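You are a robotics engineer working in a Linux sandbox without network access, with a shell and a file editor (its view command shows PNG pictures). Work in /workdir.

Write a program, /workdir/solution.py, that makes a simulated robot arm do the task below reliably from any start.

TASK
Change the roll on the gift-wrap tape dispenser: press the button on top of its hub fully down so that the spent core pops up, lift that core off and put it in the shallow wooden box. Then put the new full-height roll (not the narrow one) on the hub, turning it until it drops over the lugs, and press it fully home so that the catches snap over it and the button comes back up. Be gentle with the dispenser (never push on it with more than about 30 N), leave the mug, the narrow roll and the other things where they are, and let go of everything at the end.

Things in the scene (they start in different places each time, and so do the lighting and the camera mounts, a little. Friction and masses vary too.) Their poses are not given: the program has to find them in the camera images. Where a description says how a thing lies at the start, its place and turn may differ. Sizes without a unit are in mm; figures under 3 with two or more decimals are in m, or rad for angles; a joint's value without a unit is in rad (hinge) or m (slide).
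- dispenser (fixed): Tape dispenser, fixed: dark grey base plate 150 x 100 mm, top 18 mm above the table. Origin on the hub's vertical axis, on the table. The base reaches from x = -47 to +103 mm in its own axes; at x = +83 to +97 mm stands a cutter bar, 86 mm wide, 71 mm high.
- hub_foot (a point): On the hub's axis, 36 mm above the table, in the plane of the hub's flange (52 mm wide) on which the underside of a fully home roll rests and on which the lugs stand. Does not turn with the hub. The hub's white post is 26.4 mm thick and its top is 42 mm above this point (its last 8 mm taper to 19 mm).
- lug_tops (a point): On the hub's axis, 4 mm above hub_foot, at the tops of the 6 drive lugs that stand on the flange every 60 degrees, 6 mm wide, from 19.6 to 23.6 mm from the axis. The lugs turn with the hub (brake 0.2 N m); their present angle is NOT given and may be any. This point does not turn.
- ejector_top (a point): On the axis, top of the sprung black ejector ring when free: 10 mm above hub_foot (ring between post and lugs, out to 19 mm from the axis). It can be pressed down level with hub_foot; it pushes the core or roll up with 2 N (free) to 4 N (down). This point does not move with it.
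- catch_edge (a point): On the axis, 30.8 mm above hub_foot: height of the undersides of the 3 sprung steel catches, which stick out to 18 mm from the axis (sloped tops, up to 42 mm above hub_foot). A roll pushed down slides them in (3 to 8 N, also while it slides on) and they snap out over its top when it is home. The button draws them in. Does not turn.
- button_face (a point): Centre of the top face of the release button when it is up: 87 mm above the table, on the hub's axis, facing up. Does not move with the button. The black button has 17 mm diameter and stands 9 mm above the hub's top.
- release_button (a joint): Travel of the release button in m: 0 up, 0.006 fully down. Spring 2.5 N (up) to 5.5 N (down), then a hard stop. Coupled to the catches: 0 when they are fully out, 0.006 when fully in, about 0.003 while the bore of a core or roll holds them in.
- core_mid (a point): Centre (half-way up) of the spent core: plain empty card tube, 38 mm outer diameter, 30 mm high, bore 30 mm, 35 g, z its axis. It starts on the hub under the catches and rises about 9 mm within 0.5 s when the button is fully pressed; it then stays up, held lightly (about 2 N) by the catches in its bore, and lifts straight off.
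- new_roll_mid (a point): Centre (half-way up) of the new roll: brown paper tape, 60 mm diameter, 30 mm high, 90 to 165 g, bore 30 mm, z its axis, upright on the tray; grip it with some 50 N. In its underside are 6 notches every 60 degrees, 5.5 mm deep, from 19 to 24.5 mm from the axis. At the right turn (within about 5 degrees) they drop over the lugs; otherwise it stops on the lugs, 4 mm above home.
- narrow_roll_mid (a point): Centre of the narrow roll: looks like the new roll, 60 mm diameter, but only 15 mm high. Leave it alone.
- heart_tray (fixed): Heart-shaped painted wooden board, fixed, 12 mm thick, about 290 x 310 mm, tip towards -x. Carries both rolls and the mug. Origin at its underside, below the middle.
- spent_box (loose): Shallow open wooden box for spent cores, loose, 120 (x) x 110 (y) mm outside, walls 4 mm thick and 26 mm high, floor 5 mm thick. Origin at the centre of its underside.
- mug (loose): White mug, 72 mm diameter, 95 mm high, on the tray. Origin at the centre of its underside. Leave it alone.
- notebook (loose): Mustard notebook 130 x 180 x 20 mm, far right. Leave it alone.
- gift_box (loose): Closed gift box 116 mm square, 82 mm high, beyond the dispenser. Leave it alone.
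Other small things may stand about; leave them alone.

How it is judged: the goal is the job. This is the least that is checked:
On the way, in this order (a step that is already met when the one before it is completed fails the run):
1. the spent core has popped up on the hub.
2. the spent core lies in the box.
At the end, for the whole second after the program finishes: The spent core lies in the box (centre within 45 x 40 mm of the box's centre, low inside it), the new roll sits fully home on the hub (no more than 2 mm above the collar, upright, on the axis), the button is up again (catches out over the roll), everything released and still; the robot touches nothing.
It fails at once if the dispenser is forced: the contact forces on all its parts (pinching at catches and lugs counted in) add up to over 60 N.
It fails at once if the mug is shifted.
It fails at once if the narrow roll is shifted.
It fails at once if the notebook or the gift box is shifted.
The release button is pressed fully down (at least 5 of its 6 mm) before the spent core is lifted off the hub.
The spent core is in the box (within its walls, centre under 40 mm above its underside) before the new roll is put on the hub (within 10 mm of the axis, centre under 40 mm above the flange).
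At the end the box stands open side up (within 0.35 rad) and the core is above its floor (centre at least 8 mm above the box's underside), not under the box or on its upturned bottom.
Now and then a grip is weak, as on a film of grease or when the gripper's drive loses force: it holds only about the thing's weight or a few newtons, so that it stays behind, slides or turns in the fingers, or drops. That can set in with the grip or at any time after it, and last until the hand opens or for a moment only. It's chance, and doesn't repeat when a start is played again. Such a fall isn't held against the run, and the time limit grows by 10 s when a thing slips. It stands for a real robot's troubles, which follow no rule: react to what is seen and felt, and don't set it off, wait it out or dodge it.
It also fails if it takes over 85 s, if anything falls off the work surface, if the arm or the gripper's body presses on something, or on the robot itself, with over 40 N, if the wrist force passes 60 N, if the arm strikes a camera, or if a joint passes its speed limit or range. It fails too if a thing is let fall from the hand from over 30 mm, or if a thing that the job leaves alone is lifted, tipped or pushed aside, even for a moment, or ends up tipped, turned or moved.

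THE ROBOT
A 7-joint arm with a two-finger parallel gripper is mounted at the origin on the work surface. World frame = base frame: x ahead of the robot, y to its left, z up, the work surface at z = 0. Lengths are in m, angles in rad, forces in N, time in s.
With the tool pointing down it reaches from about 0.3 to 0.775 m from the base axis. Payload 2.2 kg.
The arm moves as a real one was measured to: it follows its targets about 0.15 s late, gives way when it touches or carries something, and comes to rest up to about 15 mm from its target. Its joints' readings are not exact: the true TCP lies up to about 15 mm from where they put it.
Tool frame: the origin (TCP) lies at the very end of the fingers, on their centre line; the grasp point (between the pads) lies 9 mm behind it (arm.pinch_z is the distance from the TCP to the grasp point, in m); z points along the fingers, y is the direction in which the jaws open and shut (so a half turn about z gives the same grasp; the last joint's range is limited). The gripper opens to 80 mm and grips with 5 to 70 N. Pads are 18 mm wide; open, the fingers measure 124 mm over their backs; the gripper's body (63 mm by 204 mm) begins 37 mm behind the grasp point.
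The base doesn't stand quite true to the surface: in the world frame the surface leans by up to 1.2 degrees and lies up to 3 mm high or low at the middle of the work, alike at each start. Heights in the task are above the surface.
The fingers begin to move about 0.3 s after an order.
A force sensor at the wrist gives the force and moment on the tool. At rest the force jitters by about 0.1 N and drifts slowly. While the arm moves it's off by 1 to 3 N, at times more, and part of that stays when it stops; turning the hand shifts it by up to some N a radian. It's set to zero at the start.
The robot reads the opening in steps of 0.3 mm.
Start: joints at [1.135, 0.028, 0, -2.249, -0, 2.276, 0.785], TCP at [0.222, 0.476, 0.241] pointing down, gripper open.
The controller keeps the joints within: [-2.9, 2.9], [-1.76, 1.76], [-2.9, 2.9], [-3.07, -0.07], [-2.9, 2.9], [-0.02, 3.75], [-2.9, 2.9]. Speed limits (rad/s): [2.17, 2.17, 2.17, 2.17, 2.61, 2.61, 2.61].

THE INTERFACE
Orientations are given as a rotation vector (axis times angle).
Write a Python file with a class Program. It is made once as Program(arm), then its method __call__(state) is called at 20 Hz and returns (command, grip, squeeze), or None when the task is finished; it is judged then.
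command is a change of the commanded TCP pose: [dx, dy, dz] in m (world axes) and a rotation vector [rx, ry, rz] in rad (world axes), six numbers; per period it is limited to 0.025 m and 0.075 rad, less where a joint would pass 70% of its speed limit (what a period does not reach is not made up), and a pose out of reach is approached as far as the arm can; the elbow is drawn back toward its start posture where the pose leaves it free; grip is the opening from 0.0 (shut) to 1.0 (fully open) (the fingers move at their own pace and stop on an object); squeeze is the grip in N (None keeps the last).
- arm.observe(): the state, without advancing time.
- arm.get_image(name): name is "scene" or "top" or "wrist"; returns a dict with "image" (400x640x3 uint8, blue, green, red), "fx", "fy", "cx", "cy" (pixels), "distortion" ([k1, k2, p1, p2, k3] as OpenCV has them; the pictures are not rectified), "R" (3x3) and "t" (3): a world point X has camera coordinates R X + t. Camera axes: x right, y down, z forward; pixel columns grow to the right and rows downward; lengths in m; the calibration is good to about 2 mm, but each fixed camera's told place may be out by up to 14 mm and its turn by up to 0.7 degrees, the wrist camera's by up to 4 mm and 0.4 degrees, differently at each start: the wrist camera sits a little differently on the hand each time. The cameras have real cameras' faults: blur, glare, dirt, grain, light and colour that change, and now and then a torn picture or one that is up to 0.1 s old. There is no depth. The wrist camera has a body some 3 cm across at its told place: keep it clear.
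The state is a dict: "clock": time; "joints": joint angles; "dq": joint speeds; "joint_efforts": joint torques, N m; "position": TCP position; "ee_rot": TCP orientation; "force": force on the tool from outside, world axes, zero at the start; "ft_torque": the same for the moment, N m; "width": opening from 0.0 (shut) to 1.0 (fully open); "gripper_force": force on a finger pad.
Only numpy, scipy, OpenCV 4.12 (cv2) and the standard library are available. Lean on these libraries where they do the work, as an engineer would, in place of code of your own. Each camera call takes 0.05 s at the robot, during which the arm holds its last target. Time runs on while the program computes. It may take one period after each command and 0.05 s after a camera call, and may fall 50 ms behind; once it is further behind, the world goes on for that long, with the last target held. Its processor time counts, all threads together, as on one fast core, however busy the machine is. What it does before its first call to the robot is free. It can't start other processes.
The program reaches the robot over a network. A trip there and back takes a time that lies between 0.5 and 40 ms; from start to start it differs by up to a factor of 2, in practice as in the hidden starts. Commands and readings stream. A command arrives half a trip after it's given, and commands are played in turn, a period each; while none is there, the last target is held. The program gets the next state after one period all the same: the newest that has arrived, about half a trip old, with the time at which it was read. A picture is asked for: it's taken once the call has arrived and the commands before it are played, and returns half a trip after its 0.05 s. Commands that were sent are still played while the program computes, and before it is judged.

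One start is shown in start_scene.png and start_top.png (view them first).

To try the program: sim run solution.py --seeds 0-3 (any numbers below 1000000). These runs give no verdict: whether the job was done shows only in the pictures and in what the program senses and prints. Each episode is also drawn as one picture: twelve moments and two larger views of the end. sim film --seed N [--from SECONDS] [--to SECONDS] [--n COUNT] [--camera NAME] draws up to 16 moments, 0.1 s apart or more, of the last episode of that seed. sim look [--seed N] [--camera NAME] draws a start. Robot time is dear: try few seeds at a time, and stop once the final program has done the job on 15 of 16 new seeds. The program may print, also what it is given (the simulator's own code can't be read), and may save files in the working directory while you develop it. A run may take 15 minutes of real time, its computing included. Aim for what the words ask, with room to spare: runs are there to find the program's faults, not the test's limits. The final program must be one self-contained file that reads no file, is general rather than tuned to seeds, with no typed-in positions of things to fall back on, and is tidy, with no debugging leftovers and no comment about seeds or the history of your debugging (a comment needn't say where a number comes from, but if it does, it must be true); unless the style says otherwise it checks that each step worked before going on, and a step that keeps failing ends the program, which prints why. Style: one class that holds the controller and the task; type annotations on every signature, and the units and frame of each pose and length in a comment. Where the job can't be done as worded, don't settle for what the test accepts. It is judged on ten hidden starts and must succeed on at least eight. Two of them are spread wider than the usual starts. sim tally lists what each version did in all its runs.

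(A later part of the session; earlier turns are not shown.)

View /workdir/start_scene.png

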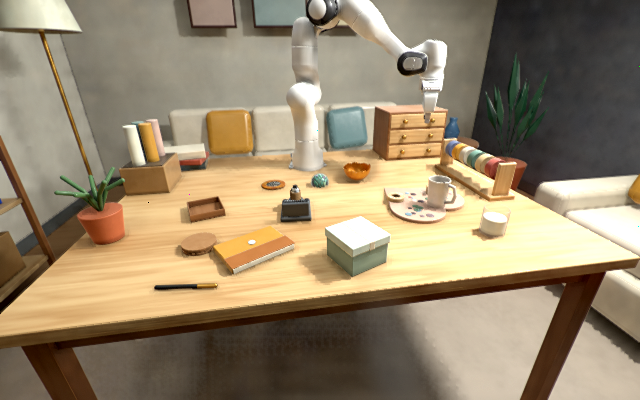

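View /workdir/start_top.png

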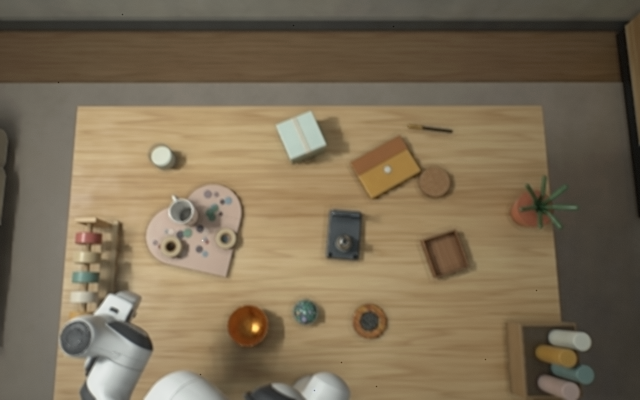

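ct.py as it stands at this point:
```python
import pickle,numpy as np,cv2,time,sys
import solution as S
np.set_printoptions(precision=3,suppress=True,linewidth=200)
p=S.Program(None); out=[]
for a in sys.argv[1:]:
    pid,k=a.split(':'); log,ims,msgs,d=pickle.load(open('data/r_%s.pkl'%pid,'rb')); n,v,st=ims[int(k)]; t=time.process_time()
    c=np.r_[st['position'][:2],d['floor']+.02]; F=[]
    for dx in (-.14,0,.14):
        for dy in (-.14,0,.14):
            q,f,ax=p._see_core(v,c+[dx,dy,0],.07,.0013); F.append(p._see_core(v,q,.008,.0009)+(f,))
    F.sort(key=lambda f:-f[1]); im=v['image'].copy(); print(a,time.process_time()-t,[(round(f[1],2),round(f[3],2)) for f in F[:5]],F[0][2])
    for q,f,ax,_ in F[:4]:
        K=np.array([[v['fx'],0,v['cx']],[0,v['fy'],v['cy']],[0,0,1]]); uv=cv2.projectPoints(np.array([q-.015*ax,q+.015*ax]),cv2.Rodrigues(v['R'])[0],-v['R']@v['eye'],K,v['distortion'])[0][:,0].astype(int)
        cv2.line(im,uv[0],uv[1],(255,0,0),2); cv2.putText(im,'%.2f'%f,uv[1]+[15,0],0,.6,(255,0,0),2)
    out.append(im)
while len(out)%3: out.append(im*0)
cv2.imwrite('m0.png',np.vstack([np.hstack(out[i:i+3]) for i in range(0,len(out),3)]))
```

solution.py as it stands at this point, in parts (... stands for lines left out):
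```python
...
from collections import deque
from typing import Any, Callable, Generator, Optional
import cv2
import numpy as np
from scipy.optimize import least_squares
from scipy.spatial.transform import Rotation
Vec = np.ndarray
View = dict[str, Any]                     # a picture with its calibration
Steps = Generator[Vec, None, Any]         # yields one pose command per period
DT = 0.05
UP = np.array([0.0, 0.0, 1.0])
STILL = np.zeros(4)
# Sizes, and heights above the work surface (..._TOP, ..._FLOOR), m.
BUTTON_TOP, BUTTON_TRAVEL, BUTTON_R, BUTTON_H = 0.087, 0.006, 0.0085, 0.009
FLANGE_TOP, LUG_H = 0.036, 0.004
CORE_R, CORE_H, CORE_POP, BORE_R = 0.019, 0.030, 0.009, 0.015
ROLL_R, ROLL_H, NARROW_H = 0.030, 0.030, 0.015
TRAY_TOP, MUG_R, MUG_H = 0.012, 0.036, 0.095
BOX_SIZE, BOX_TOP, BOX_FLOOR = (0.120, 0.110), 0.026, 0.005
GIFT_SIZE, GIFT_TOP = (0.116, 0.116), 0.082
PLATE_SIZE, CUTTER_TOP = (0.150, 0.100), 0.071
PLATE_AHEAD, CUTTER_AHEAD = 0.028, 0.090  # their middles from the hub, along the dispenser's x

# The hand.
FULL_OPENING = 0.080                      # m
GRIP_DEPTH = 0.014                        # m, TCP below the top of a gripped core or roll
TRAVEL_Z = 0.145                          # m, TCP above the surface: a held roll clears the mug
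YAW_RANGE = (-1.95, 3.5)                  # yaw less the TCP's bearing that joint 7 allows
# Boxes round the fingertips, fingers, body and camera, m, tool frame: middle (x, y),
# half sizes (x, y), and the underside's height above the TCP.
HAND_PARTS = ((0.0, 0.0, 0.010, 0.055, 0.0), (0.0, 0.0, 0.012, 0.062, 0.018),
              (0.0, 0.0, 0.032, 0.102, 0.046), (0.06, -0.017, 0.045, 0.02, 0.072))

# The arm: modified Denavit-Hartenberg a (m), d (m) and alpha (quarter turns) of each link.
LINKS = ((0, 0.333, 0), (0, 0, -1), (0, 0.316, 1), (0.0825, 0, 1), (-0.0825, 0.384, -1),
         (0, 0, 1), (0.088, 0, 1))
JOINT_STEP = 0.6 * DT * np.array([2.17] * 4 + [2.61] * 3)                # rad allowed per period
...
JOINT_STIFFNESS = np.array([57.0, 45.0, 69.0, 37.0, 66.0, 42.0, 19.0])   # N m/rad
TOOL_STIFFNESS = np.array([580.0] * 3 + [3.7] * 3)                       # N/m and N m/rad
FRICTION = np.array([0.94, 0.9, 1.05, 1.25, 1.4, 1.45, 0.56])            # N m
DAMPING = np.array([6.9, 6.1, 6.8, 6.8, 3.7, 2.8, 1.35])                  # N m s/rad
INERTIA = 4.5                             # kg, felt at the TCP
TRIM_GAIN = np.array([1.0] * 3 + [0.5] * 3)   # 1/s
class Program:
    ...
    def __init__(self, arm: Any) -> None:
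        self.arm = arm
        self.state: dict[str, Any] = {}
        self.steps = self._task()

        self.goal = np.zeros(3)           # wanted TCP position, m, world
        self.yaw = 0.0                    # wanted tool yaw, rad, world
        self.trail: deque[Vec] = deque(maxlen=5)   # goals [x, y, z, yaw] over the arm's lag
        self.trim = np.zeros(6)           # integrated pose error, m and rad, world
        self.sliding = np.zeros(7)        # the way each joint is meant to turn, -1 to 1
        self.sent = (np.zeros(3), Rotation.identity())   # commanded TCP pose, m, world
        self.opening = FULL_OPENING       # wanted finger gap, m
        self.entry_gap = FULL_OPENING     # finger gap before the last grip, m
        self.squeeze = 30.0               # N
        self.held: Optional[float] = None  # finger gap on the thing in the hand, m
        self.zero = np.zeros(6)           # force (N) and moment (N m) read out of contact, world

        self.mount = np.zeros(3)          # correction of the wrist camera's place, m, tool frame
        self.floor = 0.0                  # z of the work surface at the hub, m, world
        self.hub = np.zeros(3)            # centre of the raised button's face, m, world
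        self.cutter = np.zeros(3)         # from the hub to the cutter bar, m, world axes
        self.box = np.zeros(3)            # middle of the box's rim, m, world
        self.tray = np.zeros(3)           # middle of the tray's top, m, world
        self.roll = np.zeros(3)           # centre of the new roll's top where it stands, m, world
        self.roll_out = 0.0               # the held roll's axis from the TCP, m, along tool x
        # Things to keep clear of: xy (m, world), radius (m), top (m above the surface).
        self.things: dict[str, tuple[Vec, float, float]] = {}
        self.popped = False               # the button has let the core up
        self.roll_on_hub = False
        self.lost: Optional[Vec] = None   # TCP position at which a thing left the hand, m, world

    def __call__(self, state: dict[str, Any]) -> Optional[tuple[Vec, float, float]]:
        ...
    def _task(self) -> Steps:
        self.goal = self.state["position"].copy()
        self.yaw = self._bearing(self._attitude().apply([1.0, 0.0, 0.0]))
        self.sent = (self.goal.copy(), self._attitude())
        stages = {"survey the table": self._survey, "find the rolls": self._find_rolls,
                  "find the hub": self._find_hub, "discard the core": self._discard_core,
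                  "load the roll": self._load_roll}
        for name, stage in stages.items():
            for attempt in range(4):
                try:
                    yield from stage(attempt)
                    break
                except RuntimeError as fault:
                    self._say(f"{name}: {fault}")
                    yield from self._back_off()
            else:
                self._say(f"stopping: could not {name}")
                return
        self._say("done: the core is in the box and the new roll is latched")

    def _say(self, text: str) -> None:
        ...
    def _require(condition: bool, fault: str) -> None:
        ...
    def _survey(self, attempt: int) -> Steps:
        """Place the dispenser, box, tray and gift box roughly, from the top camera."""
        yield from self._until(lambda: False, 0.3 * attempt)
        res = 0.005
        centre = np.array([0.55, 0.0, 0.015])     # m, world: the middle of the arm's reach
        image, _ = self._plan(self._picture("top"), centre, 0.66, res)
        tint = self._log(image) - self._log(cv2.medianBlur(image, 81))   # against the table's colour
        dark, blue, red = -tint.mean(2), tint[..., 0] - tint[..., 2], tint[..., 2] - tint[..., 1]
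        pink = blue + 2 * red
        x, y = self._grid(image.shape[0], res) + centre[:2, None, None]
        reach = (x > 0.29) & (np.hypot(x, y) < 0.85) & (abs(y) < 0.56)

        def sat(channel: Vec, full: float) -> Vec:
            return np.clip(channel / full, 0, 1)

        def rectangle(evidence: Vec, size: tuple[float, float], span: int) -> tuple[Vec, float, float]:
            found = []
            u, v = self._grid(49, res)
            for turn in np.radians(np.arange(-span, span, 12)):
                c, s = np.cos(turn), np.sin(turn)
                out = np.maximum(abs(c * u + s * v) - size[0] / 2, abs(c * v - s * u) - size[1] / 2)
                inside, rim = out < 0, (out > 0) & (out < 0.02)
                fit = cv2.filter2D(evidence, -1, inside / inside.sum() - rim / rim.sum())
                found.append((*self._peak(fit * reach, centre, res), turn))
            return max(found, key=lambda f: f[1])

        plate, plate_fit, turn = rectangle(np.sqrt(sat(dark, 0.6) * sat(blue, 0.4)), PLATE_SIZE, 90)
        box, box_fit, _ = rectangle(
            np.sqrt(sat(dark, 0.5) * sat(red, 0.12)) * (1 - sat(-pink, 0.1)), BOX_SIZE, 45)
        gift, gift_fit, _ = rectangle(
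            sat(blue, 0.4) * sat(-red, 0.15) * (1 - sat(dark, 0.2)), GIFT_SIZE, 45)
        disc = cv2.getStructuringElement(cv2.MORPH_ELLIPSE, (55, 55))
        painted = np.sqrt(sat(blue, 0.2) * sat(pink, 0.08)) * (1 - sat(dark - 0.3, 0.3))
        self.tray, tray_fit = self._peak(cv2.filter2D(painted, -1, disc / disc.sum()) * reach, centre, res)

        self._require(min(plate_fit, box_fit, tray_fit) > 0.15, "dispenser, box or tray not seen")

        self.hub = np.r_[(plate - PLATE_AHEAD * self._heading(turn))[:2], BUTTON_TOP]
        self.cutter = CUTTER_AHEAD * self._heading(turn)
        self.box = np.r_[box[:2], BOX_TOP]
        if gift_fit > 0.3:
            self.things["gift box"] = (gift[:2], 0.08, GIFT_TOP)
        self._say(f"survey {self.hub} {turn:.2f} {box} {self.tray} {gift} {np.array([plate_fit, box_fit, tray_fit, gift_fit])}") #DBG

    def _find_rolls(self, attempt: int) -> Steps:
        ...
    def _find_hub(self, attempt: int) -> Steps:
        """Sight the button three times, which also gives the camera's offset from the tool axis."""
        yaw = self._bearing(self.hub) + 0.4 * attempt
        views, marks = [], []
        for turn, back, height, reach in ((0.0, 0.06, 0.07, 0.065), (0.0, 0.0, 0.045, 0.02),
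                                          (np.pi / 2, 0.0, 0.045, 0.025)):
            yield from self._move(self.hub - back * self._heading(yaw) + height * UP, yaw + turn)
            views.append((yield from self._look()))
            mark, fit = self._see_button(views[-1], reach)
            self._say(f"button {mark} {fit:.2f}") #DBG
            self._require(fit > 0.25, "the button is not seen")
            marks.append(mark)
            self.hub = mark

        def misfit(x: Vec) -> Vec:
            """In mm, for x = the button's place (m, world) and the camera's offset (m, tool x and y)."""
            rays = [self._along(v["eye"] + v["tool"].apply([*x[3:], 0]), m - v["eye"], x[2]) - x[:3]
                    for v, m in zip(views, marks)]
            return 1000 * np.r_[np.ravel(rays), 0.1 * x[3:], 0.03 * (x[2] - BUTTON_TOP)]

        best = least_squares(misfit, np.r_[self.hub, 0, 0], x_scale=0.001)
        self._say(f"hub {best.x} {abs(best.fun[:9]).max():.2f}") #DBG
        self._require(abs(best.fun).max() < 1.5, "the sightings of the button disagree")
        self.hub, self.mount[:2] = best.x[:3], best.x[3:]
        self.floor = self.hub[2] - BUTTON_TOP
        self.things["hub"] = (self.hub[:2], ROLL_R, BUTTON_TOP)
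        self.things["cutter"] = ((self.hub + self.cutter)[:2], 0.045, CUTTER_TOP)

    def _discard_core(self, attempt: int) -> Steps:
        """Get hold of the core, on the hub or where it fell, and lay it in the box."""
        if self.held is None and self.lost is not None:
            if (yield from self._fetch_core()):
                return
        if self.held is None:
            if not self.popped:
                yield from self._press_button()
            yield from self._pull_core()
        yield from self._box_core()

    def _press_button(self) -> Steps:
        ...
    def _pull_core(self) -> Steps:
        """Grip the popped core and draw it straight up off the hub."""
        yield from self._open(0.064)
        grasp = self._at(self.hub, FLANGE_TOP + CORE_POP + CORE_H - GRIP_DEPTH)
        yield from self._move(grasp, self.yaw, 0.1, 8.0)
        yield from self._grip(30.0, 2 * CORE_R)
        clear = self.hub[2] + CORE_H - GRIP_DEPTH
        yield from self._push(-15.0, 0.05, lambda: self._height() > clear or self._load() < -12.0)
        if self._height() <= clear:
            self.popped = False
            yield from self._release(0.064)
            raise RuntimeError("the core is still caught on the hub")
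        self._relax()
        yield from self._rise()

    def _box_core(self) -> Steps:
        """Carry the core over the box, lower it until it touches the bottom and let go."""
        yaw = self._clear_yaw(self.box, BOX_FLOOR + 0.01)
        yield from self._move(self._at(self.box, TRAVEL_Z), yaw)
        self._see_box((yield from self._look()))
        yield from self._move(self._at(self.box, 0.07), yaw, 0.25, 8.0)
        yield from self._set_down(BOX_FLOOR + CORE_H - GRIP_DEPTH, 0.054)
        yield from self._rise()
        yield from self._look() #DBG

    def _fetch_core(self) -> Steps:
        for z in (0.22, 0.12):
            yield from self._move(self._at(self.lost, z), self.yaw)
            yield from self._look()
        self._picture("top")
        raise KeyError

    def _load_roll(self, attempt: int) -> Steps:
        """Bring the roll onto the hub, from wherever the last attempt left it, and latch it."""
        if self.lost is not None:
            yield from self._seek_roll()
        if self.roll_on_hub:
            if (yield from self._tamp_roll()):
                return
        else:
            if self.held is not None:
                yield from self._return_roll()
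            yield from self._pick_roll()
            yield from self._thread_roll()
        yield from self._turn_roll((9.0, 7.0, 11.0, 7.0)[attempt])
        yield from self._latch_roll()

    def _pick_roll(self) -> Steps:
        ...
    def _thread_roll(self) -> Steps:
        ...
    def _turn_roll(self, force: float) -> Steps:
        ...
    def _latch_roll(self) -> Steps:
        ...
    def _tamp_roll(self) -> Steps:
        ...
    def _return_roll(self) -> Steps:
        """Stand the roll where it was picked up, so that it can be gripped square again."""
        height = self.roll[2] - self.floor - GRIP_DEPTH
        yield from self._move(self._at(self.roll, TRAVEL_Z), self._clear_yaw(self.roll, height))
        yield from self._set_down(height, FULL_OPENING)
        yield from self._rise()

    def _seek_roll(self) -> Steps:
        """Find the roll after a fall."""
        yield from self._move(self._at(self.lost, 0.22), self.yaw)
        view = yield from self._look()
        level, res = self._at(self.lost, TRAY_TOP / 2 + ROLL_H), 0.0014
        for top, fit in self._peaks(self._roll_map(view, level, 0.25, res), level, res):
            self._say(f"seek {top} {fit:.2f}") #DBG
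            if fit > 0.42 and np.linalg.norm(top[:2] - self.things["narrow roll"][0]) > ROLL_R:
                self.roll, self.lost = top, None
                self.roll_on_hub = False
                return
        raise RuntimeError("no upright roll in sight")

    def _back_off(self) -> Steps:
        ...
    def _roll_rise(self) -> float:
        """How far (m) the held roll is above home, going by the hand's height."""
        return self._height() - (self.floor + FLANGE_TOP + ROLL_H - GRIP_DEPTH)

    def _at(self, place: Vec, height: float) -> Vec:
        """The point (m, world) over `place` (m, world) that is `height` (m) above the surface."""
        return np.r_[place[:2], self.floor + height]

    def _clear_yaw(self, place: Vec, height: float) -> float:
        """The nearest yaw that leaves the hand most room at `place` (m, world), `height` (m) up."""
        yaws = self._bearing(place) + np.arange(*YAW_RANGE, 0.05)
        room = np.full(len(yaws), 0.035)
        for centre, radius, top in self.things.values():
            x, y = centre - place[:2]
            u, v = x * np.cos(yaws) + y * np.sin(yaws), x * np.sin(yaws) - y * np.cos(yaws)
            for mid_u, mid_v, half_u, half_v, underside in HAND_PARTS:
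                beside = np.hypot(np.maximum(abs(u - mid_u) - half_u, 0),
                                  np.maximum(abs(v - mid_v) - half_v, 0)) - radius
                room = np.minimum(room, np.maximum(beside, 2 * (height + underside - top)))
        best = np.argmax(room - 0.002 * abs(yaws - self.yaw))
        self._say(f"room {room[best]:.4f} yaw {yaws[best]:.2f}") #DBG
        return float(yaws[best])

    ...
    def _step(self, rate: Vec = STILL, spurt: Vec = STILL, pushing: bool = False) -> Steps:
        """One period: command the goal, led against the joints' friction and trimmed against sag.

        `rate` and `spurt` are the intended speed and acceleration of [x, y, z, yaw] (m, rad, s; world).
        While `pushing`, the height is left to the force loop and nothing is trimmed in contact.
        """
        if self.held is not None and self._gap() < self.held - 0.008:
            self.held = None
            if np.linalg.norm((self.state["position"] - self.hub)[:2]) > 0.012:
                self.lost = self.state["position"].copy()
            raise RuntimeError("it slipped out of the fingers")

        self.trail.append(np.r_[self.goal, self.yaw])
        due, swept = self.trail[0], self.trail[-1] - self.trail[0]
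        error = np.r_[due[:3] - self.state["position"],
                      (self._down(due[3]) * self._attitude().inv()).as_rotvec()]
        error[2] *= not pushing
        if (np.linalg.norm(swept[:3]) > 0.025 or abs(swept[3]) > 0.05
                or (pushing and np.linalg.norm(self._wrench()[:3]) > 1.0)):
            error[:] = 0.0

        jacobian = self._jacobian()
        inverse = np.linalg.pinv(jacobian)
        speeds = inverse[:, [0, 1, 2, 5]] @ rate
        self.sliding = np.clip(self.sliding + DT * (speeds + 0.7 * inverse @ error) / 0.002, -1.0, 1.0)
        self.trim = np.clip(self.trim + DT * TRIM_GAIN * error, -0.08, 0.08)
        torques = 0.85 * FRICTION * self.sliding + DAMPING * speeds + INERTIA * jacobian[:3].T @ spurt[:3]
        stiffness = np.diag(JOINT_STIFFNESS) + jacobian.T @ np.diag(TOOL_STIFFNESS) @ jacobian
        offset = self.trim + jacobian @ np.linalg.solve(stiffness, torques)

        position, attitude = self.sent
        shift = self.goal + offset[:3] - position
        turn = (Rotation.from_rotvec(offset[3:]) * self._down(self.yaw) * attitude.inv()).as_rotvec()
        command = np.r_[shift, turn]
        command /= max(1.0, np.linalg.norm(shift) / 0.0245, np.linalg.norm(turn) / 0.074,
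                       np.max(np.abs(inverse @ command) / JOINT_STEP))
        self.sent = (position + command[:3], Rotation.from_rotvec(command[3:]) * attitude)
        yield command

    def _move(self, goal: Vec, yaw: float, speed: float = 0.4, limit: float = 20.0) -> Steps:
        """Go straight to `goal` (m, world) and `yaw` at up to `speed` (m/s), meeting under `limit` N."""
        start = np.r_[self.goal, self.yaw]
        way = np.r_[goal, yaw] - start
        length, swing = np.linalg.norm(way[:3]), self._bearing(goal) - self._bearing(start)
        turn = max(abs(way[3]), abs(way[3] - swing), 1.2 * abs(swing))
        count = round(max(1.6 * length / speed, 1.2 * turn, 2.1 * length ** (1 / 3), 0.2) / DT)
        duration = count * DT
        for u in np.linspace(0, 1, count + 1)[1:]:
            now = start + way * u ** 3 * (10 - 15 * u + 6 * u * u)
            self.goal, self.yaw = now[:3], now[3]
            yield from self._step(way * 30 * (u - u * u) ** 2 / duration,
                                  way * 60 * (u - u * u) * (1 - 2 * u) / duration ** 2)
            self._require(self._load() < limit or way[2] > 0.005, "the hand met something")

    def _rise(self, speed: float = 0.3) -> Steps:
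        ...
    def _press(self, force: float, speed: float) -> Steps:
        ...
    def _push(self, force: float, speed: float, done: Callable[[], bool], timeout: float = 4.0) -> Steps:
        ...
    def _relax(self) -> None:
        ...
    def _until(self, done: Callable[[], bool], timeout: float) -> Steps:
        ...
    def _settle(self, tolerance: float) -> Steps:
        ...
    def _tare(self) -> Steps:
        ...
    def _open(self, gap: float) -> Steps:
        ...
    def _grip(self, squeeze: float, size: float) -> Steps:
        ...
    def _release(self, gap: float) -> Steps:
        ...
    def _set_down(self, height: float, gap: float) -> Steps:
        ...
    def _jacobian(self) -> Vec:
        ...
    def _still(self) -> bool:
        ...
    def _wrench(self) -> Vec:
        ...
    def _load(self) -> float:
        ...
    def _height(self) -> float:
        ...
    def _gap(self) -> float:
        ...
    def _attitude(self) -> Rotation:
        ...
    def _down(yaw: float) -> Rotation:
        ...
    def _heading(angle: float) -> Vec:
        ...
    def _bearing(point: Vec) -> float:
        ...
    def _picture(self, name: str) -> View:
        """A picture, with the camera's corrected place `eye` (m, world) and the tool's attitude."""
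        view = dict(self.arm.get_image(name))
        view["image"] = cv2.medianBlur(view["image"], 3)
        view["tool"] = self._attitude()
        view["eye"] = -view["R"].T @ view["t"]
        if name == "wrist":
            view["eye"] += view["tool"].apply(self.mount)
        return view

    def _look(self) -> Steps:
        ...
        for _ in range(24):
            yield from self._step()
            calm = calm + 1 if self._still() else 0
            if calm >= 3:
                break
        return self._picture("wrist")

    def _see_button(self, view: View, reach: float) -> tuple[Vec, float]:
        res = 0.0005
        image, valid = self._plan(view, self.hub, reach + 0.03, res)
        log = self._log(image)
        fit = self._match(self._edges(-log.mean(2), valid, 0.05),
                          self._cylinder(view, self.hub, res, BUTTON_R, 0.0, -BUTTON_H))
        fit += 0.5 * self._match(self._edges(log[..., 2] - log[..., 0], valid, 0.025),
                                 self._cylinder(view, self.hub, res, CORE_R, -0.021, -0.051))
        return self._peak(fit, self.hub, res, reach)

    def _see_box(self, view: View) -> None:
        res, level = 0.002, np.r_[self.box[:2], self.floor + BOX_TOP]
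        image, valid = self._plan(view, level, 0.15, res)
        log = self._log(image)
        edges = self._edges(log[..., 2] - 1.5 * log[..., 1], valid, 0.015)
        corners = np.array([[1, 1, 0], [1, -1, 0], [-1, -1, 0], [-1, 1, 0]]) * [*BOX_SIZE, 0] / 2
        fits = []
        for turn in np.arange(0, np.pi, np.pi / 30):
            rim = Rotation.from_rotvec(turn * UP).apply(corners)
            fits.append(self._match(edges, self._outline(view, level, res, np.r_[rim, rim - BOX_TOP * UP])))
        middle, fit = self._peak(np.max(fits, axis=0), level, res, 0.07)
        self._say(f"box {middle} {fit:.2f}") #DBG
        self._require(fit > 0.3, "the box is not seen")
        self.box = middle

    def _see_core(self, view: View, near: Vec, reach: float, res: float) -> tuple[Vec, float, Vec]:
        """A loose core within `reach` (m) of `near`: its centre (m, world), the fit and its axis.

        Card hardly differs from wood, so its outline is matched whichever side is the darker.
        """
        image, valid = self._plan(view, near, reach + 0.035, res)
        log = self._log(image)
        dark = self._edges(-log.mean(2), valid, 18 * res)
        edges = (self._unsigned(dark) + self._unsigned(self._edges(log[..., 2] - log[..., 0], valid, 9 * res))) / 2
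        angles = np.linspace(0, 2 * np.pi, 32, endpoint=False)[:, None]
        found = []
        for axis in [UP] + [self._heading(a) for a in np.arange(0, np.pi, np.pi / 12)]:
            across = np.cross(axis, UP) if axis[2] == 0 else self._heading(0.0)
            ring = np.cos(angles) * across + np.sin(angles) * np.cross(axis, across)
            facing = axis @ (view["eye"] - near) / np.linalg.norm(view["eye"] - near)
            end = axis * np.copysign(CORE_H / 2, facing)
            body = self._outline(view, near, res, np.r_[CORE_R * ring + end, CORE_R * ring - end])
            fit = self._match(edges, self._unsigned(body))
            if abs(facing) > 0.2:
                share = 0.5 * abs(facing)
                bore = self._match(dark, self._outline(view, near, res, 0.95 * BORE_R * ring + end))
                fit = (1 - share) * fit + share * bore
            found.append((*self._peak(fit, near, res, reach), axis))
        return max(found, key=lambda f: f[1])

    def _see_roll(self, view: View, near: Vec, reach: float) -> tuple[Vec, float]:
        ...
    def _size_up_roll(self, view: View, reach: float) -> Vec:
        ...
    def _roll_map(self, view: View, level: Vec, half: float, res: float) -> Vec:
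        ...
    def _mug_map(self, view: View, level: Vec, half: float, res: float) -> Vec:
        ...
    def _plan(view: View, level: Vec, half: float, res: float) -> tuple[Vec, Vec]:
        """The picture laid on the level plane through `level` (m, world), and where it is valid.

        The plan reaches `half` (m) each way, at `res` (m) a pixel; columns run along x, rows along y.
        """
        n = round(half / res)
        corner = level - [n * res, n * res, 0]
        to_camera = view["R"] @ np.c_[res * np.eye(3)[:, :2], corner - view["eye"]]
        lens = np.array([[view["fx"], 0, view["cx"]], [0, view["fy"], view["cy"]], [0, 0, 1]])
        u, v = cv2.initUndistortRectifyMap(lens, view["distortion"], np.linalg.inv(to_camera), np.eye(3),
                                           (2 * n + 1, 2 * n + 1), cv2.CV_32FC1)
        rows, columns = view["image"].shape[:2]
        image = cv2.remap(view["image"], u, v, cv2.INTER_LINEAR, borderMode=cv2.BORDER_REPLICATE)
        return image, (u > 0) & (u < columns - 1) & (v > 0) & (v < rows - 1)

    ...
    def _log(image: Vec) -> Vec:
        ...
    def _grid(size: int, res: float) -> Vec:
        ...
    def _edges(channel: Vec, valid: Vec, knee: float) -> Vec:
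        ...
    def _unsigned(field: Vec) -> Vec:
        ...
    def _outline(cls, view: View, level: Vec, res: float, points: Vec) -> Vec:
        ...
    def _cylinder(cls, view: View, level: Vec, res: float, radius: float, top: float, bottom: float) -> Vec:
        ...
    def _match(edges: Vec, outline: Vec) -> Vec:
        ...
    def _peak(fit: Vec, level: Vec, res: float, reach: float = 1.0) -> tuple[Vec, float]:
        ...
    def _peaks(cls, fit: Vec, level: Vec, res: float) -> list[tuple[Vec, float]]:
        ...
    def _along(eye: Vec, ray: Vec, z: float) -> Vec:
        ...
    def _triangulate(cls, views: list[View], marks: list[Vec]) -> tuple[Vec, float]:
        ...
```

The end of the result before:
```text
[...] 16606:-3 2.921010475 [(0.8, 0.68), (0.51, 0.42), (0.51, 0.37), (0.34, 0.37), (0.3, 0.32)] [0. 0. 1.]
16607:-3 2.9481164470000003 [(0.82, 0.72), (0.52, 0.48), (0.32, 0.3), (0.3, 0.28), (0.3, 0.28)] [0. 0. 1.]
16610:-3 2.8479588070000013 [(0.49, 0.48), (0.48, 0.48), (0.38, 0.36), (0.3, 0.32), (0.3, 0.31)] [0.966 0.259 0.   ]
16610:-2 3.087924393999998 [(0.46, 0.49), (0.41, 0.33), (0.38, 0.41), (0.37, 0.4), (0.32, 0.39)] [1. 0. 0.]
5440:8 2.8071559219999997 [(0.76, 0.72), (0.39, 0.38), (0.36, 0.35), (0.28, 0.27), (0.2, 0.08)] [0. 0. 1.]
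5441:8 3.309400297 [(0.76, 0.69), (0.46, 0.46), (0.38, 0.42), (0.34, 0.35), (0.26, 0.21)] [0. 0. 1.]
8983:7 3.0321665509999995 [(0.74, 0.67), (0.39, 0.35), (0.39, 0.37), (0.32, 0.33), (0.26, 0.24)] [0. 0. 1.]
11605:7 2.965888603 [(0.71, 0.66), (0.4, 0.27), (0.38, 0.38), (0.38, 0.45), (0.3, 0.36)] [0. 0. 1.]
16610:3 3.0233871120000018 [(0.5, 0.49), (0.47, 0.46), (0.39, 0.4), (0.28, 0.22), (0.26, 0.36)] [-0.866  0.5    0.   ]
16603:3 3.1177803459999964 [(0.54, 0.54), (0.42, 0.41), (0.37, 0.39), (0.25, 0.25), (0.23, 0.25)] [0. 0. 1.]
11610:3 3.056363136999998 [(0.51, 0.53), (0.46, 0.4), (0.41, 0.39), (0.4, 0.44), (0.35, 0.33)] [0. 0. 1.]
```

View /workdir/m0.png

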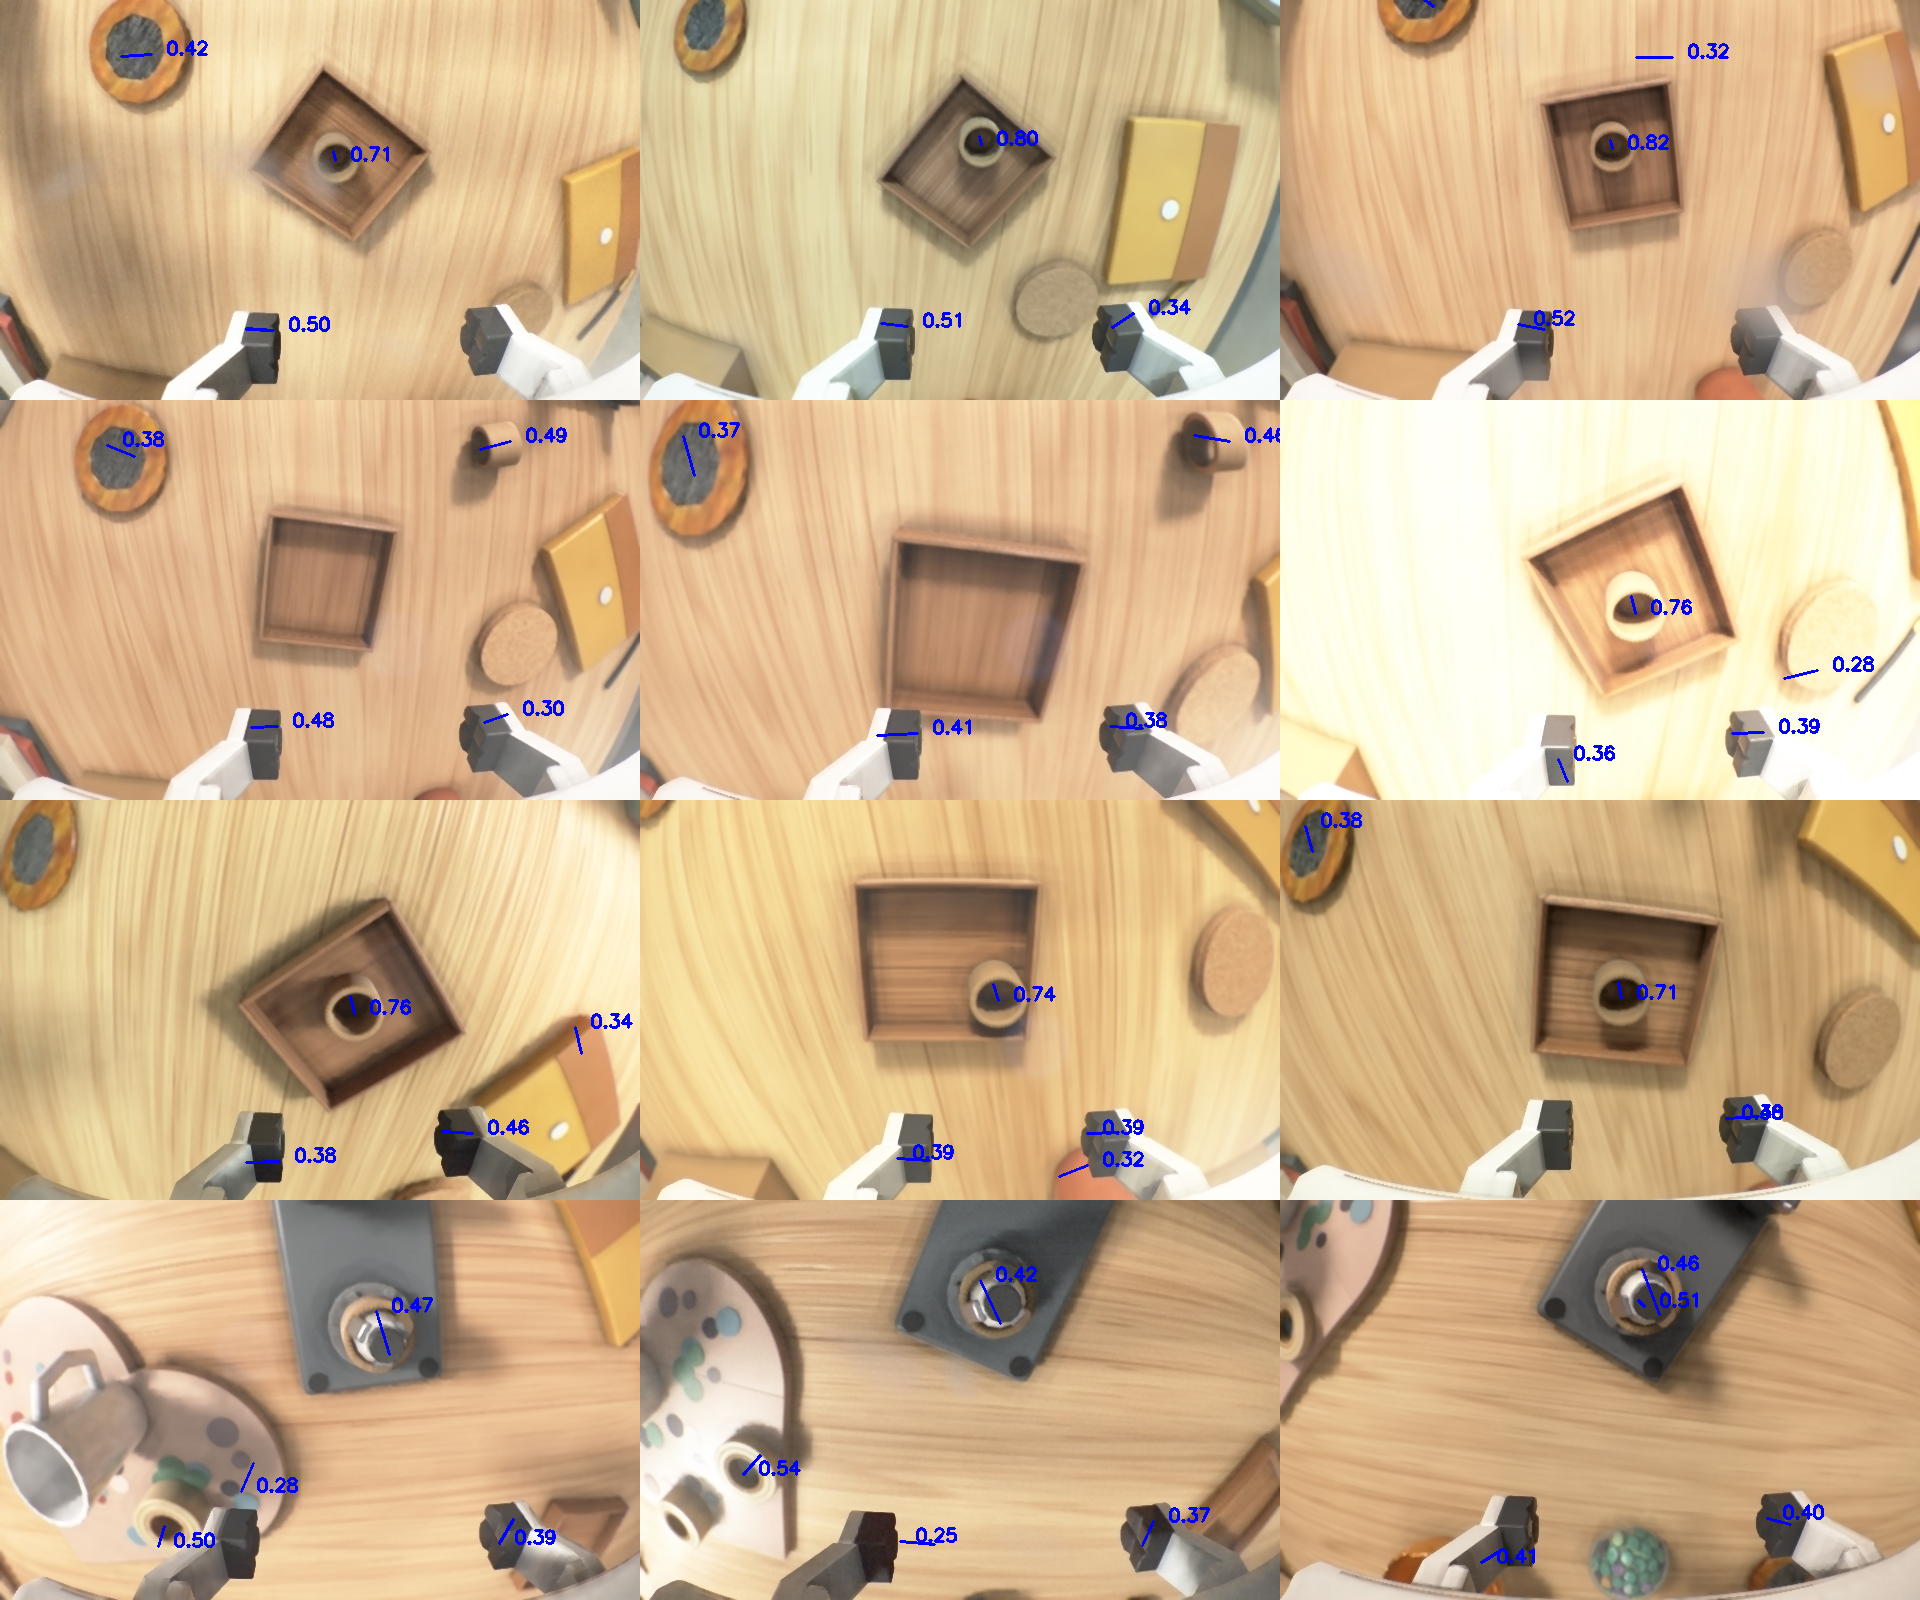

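```bash
cd /workdir; python3 - <<'E'
s=open('solution.py').read()
def rep(a,b):
    global s
    assert s.count(a)==1,(a,s.count(a)); s=s.replace(a,b)
rep('''        edges = (self._unsigned(dark) + self._unsigned(self._edges(log[..., 2] - log[..., 0], valid, 9 * res))) / 2
''','''        warmth = log[..., 2] - log[..., 0]
        edges = (self._unsigned(dark) + self._unsigned(self._edges(warmth, valid, 9 * res))) / 2
        blue, _, red = np.median(self._log(view["image"][::8, ::8]), axis=(0, 1))
        brown = (warmth > 0.5 * (red - blue)) & (warmth < red - blue + 0.65)
        likely = np.minimum(1.25 * cv2.blur(brown.astype(np.float32), (round(CORE_H / res),) * 2), 1)
        x, y = self._grid(len(image), res) + near[:2, None, None]
        for known in (self.hub - BUTTON_TOP / 3 * UP, self.roll, self._at(self.things["narrow roll"][0], NARROW_H + TRAY_TOP)):
            shown = self._along(view["eye"], known - view["eye"], near[2])
            likely *= np.hypot(x - shown[0], y - shown[1]) > 0.036
''')
rep("self._peak(fit, near, res, reach), axis))","self._peak(fit * likely, near, res, reach), axis))")
rep('''        rows, columns = view["image"].shape[:2]
''','')
rep("(u < columns - 1) & (v > 0) & (v < rows - 1)",'(u < view["image"].shape[1] - 1) & (v > 0) & (v < view["rows"])')
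rep('''        if name == "wrist":
''','''        view["rows"] = len(view["image"]) - 1
        if name == "wrist":
            view["rows"] = FINGER_ROW
''')
rep("YAW_RANGE = ","FINGER_ROW = 298                          # below this row the wrist picture shows the fingers\nYAW_RANGE = ")
rep("        self.arm = arm\n","        cv2.setNumThreads(1)\n        self.arm = arm\n")
a=s.index("    def _fetch_core"); b=s.index("    def _load_roll")
s=s[:a]+'''    def _fetch_core(self, attempt: int) -> Steps:
        """Find the core after a fall. True if it lies in the box; else pick it up, standing or lying."""
        spot = self.lost if attempt % 2 else (self.hub + self.box) / 2
        view = yield from self._look_down(spot, 0.22 + 0.02 * attempt)
        tiles = [self._see_core(view, self._at(spot + [dx, dy, 0], CORE_R), 0.07, 0.0016)
                 for dx in (-0.14, 0, 0.14) for dy in (-0.14, 0, 0.14)]
        core, fit, axis = max(tiles, key=lambda tile: tile[1])
        self._say(f"core {core} {axis} {np.sort([t[1] for t in tiles])[::-1]}") #DBG
        self._require(fit > 0.28, "the core is not in sight")

        views, marks = [], []
        for back in (0.045, -0.02):
            yield from self._move(self._at(core - back * self._heading(self.yaw), 0.125), self.yaw)
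            views.append((yield from self._look()))
            core, fit, axis = self._see_core(views[-1], core, 0.02, 0.0008)
            self._say(f"core {core} {axis} {fit:.2f}") #DBG
            self._require(fit > 0.28, "what was seen is not the core")
            marks.append(core)
            if np.linalg.norm((core - self.box)[:2]) < IN_BOX:
                return True
        core, _ = self._triangulate(views, marks)
        height = np.clip(core[2] - self.floor, CORE_R, 0.04) - 0.005
        self._say(f"core {core} {height:.4f}") #DBG
        yaw = self._clear_yaw(core, height, None if axis[2] else self._bearing(axis))
        across = axis[2] or abs(self._heading(yaw) @ axis) > 0.5
        self.opening = 0.06
        yield from self._move(self._at(core, 0.125), yaw)
        yield from self._move(self._at(core, height + 0.035), yaw, 0.2, 8.0)
        yield from self._move(self._at(core, height), yaw, 0.06, 6.0)
        self.lost = core
        yield from self._grip(30.0, 2 * CORE_R if across else CORE_H)
        self.lost = None
        self._relax()
        yield from self._rise()
        return False

'''+s[b:]
rep('''            if (yield from self._fetch_core()):
                return
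        if self.held is None:
            if not self.popped:
                yield from self._press_button()
            yield from self._pull_core()
''','''            if (yield from self._fetch_core(attempt)):
                self.lost = None
                return
        elif self.held is None:
            if not self.popped:
                yield from self._press_button()
            yield from self._pull_core()
''')
rep('''        yield from self._grip(30.0, 2 * CORE_R)
        clear''','''        try:
            yield from self._grip(30.0, 2 * CORE_R)
        except RuntimeError:
            if self._gap() < 2 * BORE_R:  # shut on the bare post
                self.lost = self.hub
            raise
        clear''')
rep('''        yield from self._rise()
        yield from self._look() #DBG

    def _fetch''','''        yield from self._move(self._at(self.goal, 0.125), yaw, 0.3)
        core, fit, _ = self._see_core((yield from self._look()), self._at(self.box, CORE_R), 0.045, 0.0013)
        self._say(f"in box {core-self.box} {fit:.2f}") #DBG
        if fit < 0.3:
            self.lost = self.box
            raise RuntimeError("the core is not seen in the box")

    def _fetch''')
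rep('''        self.box = middle
''','''        self.box = middle
''')
rep('''        yield from self._move(self._at(self.lost, 0.22), self.yaw)
        view = yield from self._look()
''','''        view = yield from self._look_down(self.lost, 0.22 + 0.02 * attempt)
''')
rep("def _seek_roll(self)","def _seek_roll(self, attempt: int)"); rep("self._seek_roll()","self._seek_roll(attempt)")
rep('''    def _see_button(''','''    def _look_down(self, place: Vec, height: float) -> Steps:
        """A wide wrist picture round `place` (m, world), from TCP `height` (m above the surface)."""
        yield from self._move(self._at(place + 0.02 * self._heading(self.yaw), height), self.yaw)
        return (yield from self._look())

    def _see_button(''')
rep('''    def _clear_yaw(self, place: Vec, height: float) -> float:
        """The nearest yaw that leaves the hand most room at `place` (m, world), `height` (m) up."""
        yaws = self._bearing(place) + np.arange(*YAW_RANGE, 0.05)
''','''    def _clear_yaw(self, place: Vec, height: float, square_to: Optional[float] = None) -> float:
        """The nearest yaw that leaves the hand most room at `place` (m, world), `height` (m) up.

        With `square_to`, only yaws along or across that heading are considered.
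        """
        low, high = self._bearing(place) + np.array(YAW_RANGE)
        yaws = np.arange(low, high, 0.05)
        if square_to is not None:
            yaws = np.arange(low + (square_to - low) % (np.pi / 2), high, np.pi / 2)
''')
rep('''        for centre, radius, top in self.things.values():
            x, y = centre - place[:2]
''','''        for centre, radius, top in self.things.values():
            x, y = centre - place[:2]
            if np.hypot(x, y) < 0.8 * radius:   # the hand is going into or onto this thing
                continue
''')
rep('''        self.things["cutter"] =''','''        self.things["plate"] = ((self.hub + self.cutter / 3)[:2], 0.07, PLATE_TOP)
        self.things["cutter"] =''')
rep("PLATE_SIZE, CUTTER_TOP = (0.150, 0.100), 0.071","PLATE_SIZE, PLATE_TOP, CUTTER_TOP = (0.150, 0.100), 0.018, 0.071")
rep("GIFT_SIZE, GIFT_TOP","IN_BOX = 0.053                            # a core this near the box's middle is within its walls\nGIFT_SIZE, GIFT_TOP")
rep('''        self.box = np.r_[box[:2], BOX_TOP]
''','''        self.box = np.r_[box[:2], BOX_TOP]
        self.things["box"] = (box[:2], 0.075, BOX_TOP)
''')
rep("            for attempt in range(4):","            for attempt in range(ATTEMPTS):"); rep("DT = 0.05\n","DT = 0.05\nATTEMPTS = 4\n")
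rep('''        if self.held is not None and self._gap() < self.held - 0.008:
            self.held = None
            if np.linalg.norm((self.state["position"] - self.hub)[:2]) > 0.012:
                self.lost = self.state["position"].copy()
            raise RuntimeError("it slipped out of the fingers")

''','''        self._check_hold()
''')
rep('''    def _move(self''','''    def _check_hold(self) -> None:
        """Notice the fingers closing on nothing. A thing lost over the hub is taken to be on it."""
        if self.held is None:
            return
        if abs(self._gap() - self.held) < 0.001:
            self.last_held = self.state["position"]
        elif self._gap() < self.held - 0.01:
            self.held = None
            if np.linalg.norm((self.last_held - self.hub)[:2]) > 0.008:
                self.lost = self.last_held
            else:
                self.roll_on_hub = self.core_boxed
            raise RuntimeError("it slipped out of the fingers")

    def _move(self''')
rep("        self.roll_on_hub = False\n        self.lost:","        self.core_boxed = False\n        self.roll_on_hub = False\n        self.lost:")
rep("        self.zero = np.zeros(6) ","        self.last_held = np.zeros(3)      # TCP position when that gap was last read, m, world\n        self.zero = np.zeros(6) ")
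rep('''        if self.lost is not None:
            yield from self._seek_roll''','''        self.core_boxed = True
        if self.lost is not None:
            yield from self._seek_roll''')
open('solution.py','w').write(s)
s=open('ct.py').read()
s=s.replace("t=time.process_time()\n","t=time.process_time(); v['rows']=298; p.hub=d['hub'];p.floor=d['floor'];p.things=d['things'];p.roll=np.r_[d['tray'][:2],.04]\n").replace("q,f,ax=p._see_core(v,c+[dx,dy,0],.07,.0013); F.append(p._see_core(v,q,.008,.0009)+(f,))","F.append(p._see_core(v,c+[dx,dy,0],.07,.0016)+(0,))")
open('ct.py','w').write(s)
E
python3 ct.py 16603:-3 16606:-3 16607:-3 16610:-3 16610:-2  11605:7 16610:3 16603:3 11610:3; python3 -m cProfile -s tottime ct.py 16603:-3 | head -20
```

```text
16603:-3 1.501809847 [(0.62, 0), (0.22, 0), (0.22, 0), (0.2, 0), (0.2, 0)] [0. 0. 1.]
16606:-3 1.391955905 [(0.65, 0), (0.32, 0), (0.32, 0), (0.21, 0), (0.19, 0)] [0. 0. 1.]
16607:-3 1.4298773369999997 [(0.68, 0), (0.29, 0), (0.28, 0), (0.24, 0), (0.2, 0)] [0. 0. 1.]
16610:-3 1.3193058889999998 [(0.46, 0), (0.31, 0), (0.25, 0), (0.25, 0), (0.23, 0)] [0.966 0.259 0.   ]
16610:-2 1.5766902959999998 [(0.48, 0), (0.27, 0), (0.27, 0), (0.24, 0), (0.23, 0)] [0.966 0.259 0.   ]
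11605:7 1.636208238 [(0.65, 0), (0.28, 0), (0.23, 0), (0.23, 0), (0.22, 0)] [0. 0. 1.]
16610:3 1.456904164000001 [(0.26, 0), (0.24, 0), (0.23, 0), (0.23, 0), (0.21, 0)] [1. 0. 0.]
16603:3 1.338608840000001 [(0.24, 0), (0.22, 0), (0.2, 0), (0.18, 0), (0.18, 0)] [-0.5    0.866  0.   ]
11610:3 1.3786206279999984 [(0.26, 0), (0.25, 0), (0.21, 0), (0.2, 0), (0.18, 0)] [0.259 0.966 0.   ]
16603:-3 1.385165501 [(0.62, 0), (0.22, 0), (0.22, 0), (0.2, 0), (0.2, 0)] [0. 0. 1.]
         608761 function calls (592563 primitive calls) in 3.174 seconds

   Ordered by: internal time

   ncalls  tottime  percall  cumtime  percall filename:lineno(function)
      392    1.055    0.003    1.055    0.003 {filter2D}
    88/85    0.160    0.002    0.176    0.002 {built-in method _imp.create_dynamic}
      488    0.132    0.000    0.132    0.000 {built-in method marshal.loads}
      967    0.126    0.000    0.126    0.000 {method 'read' of '_io.BufferedReader' objects}
        9    0.067    0.007    1.402    0.156 solution.py:755(_see_core)
       40    0.056    0.001    0.056    0.001 {built-in method builtins.compile}
    88/56    0.045    0.001    0.647    0.012 {built-in method _imp.exec_dynamic}
      968    0.039    0.000    0.039    0.000 {built-in method _io.open_code}
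     2499    0.038    0.000    0.038    0.000 {built-in method posix.stat}
        1    0.037    0.037    0.037    0.037 {imwrite}
        1    0.033    0.033    0.033    0.033 {built-in method _pickle.load}
      196    0.031    0.000    0.086    0.000 solution.py:865(_outline)
  707/669    0.028    0.000    0.100    0.000 {built-in method builtins.__build_class__}
      196    0.025    0.000    1.088    0.006 {built-in method builtins.sum}
```

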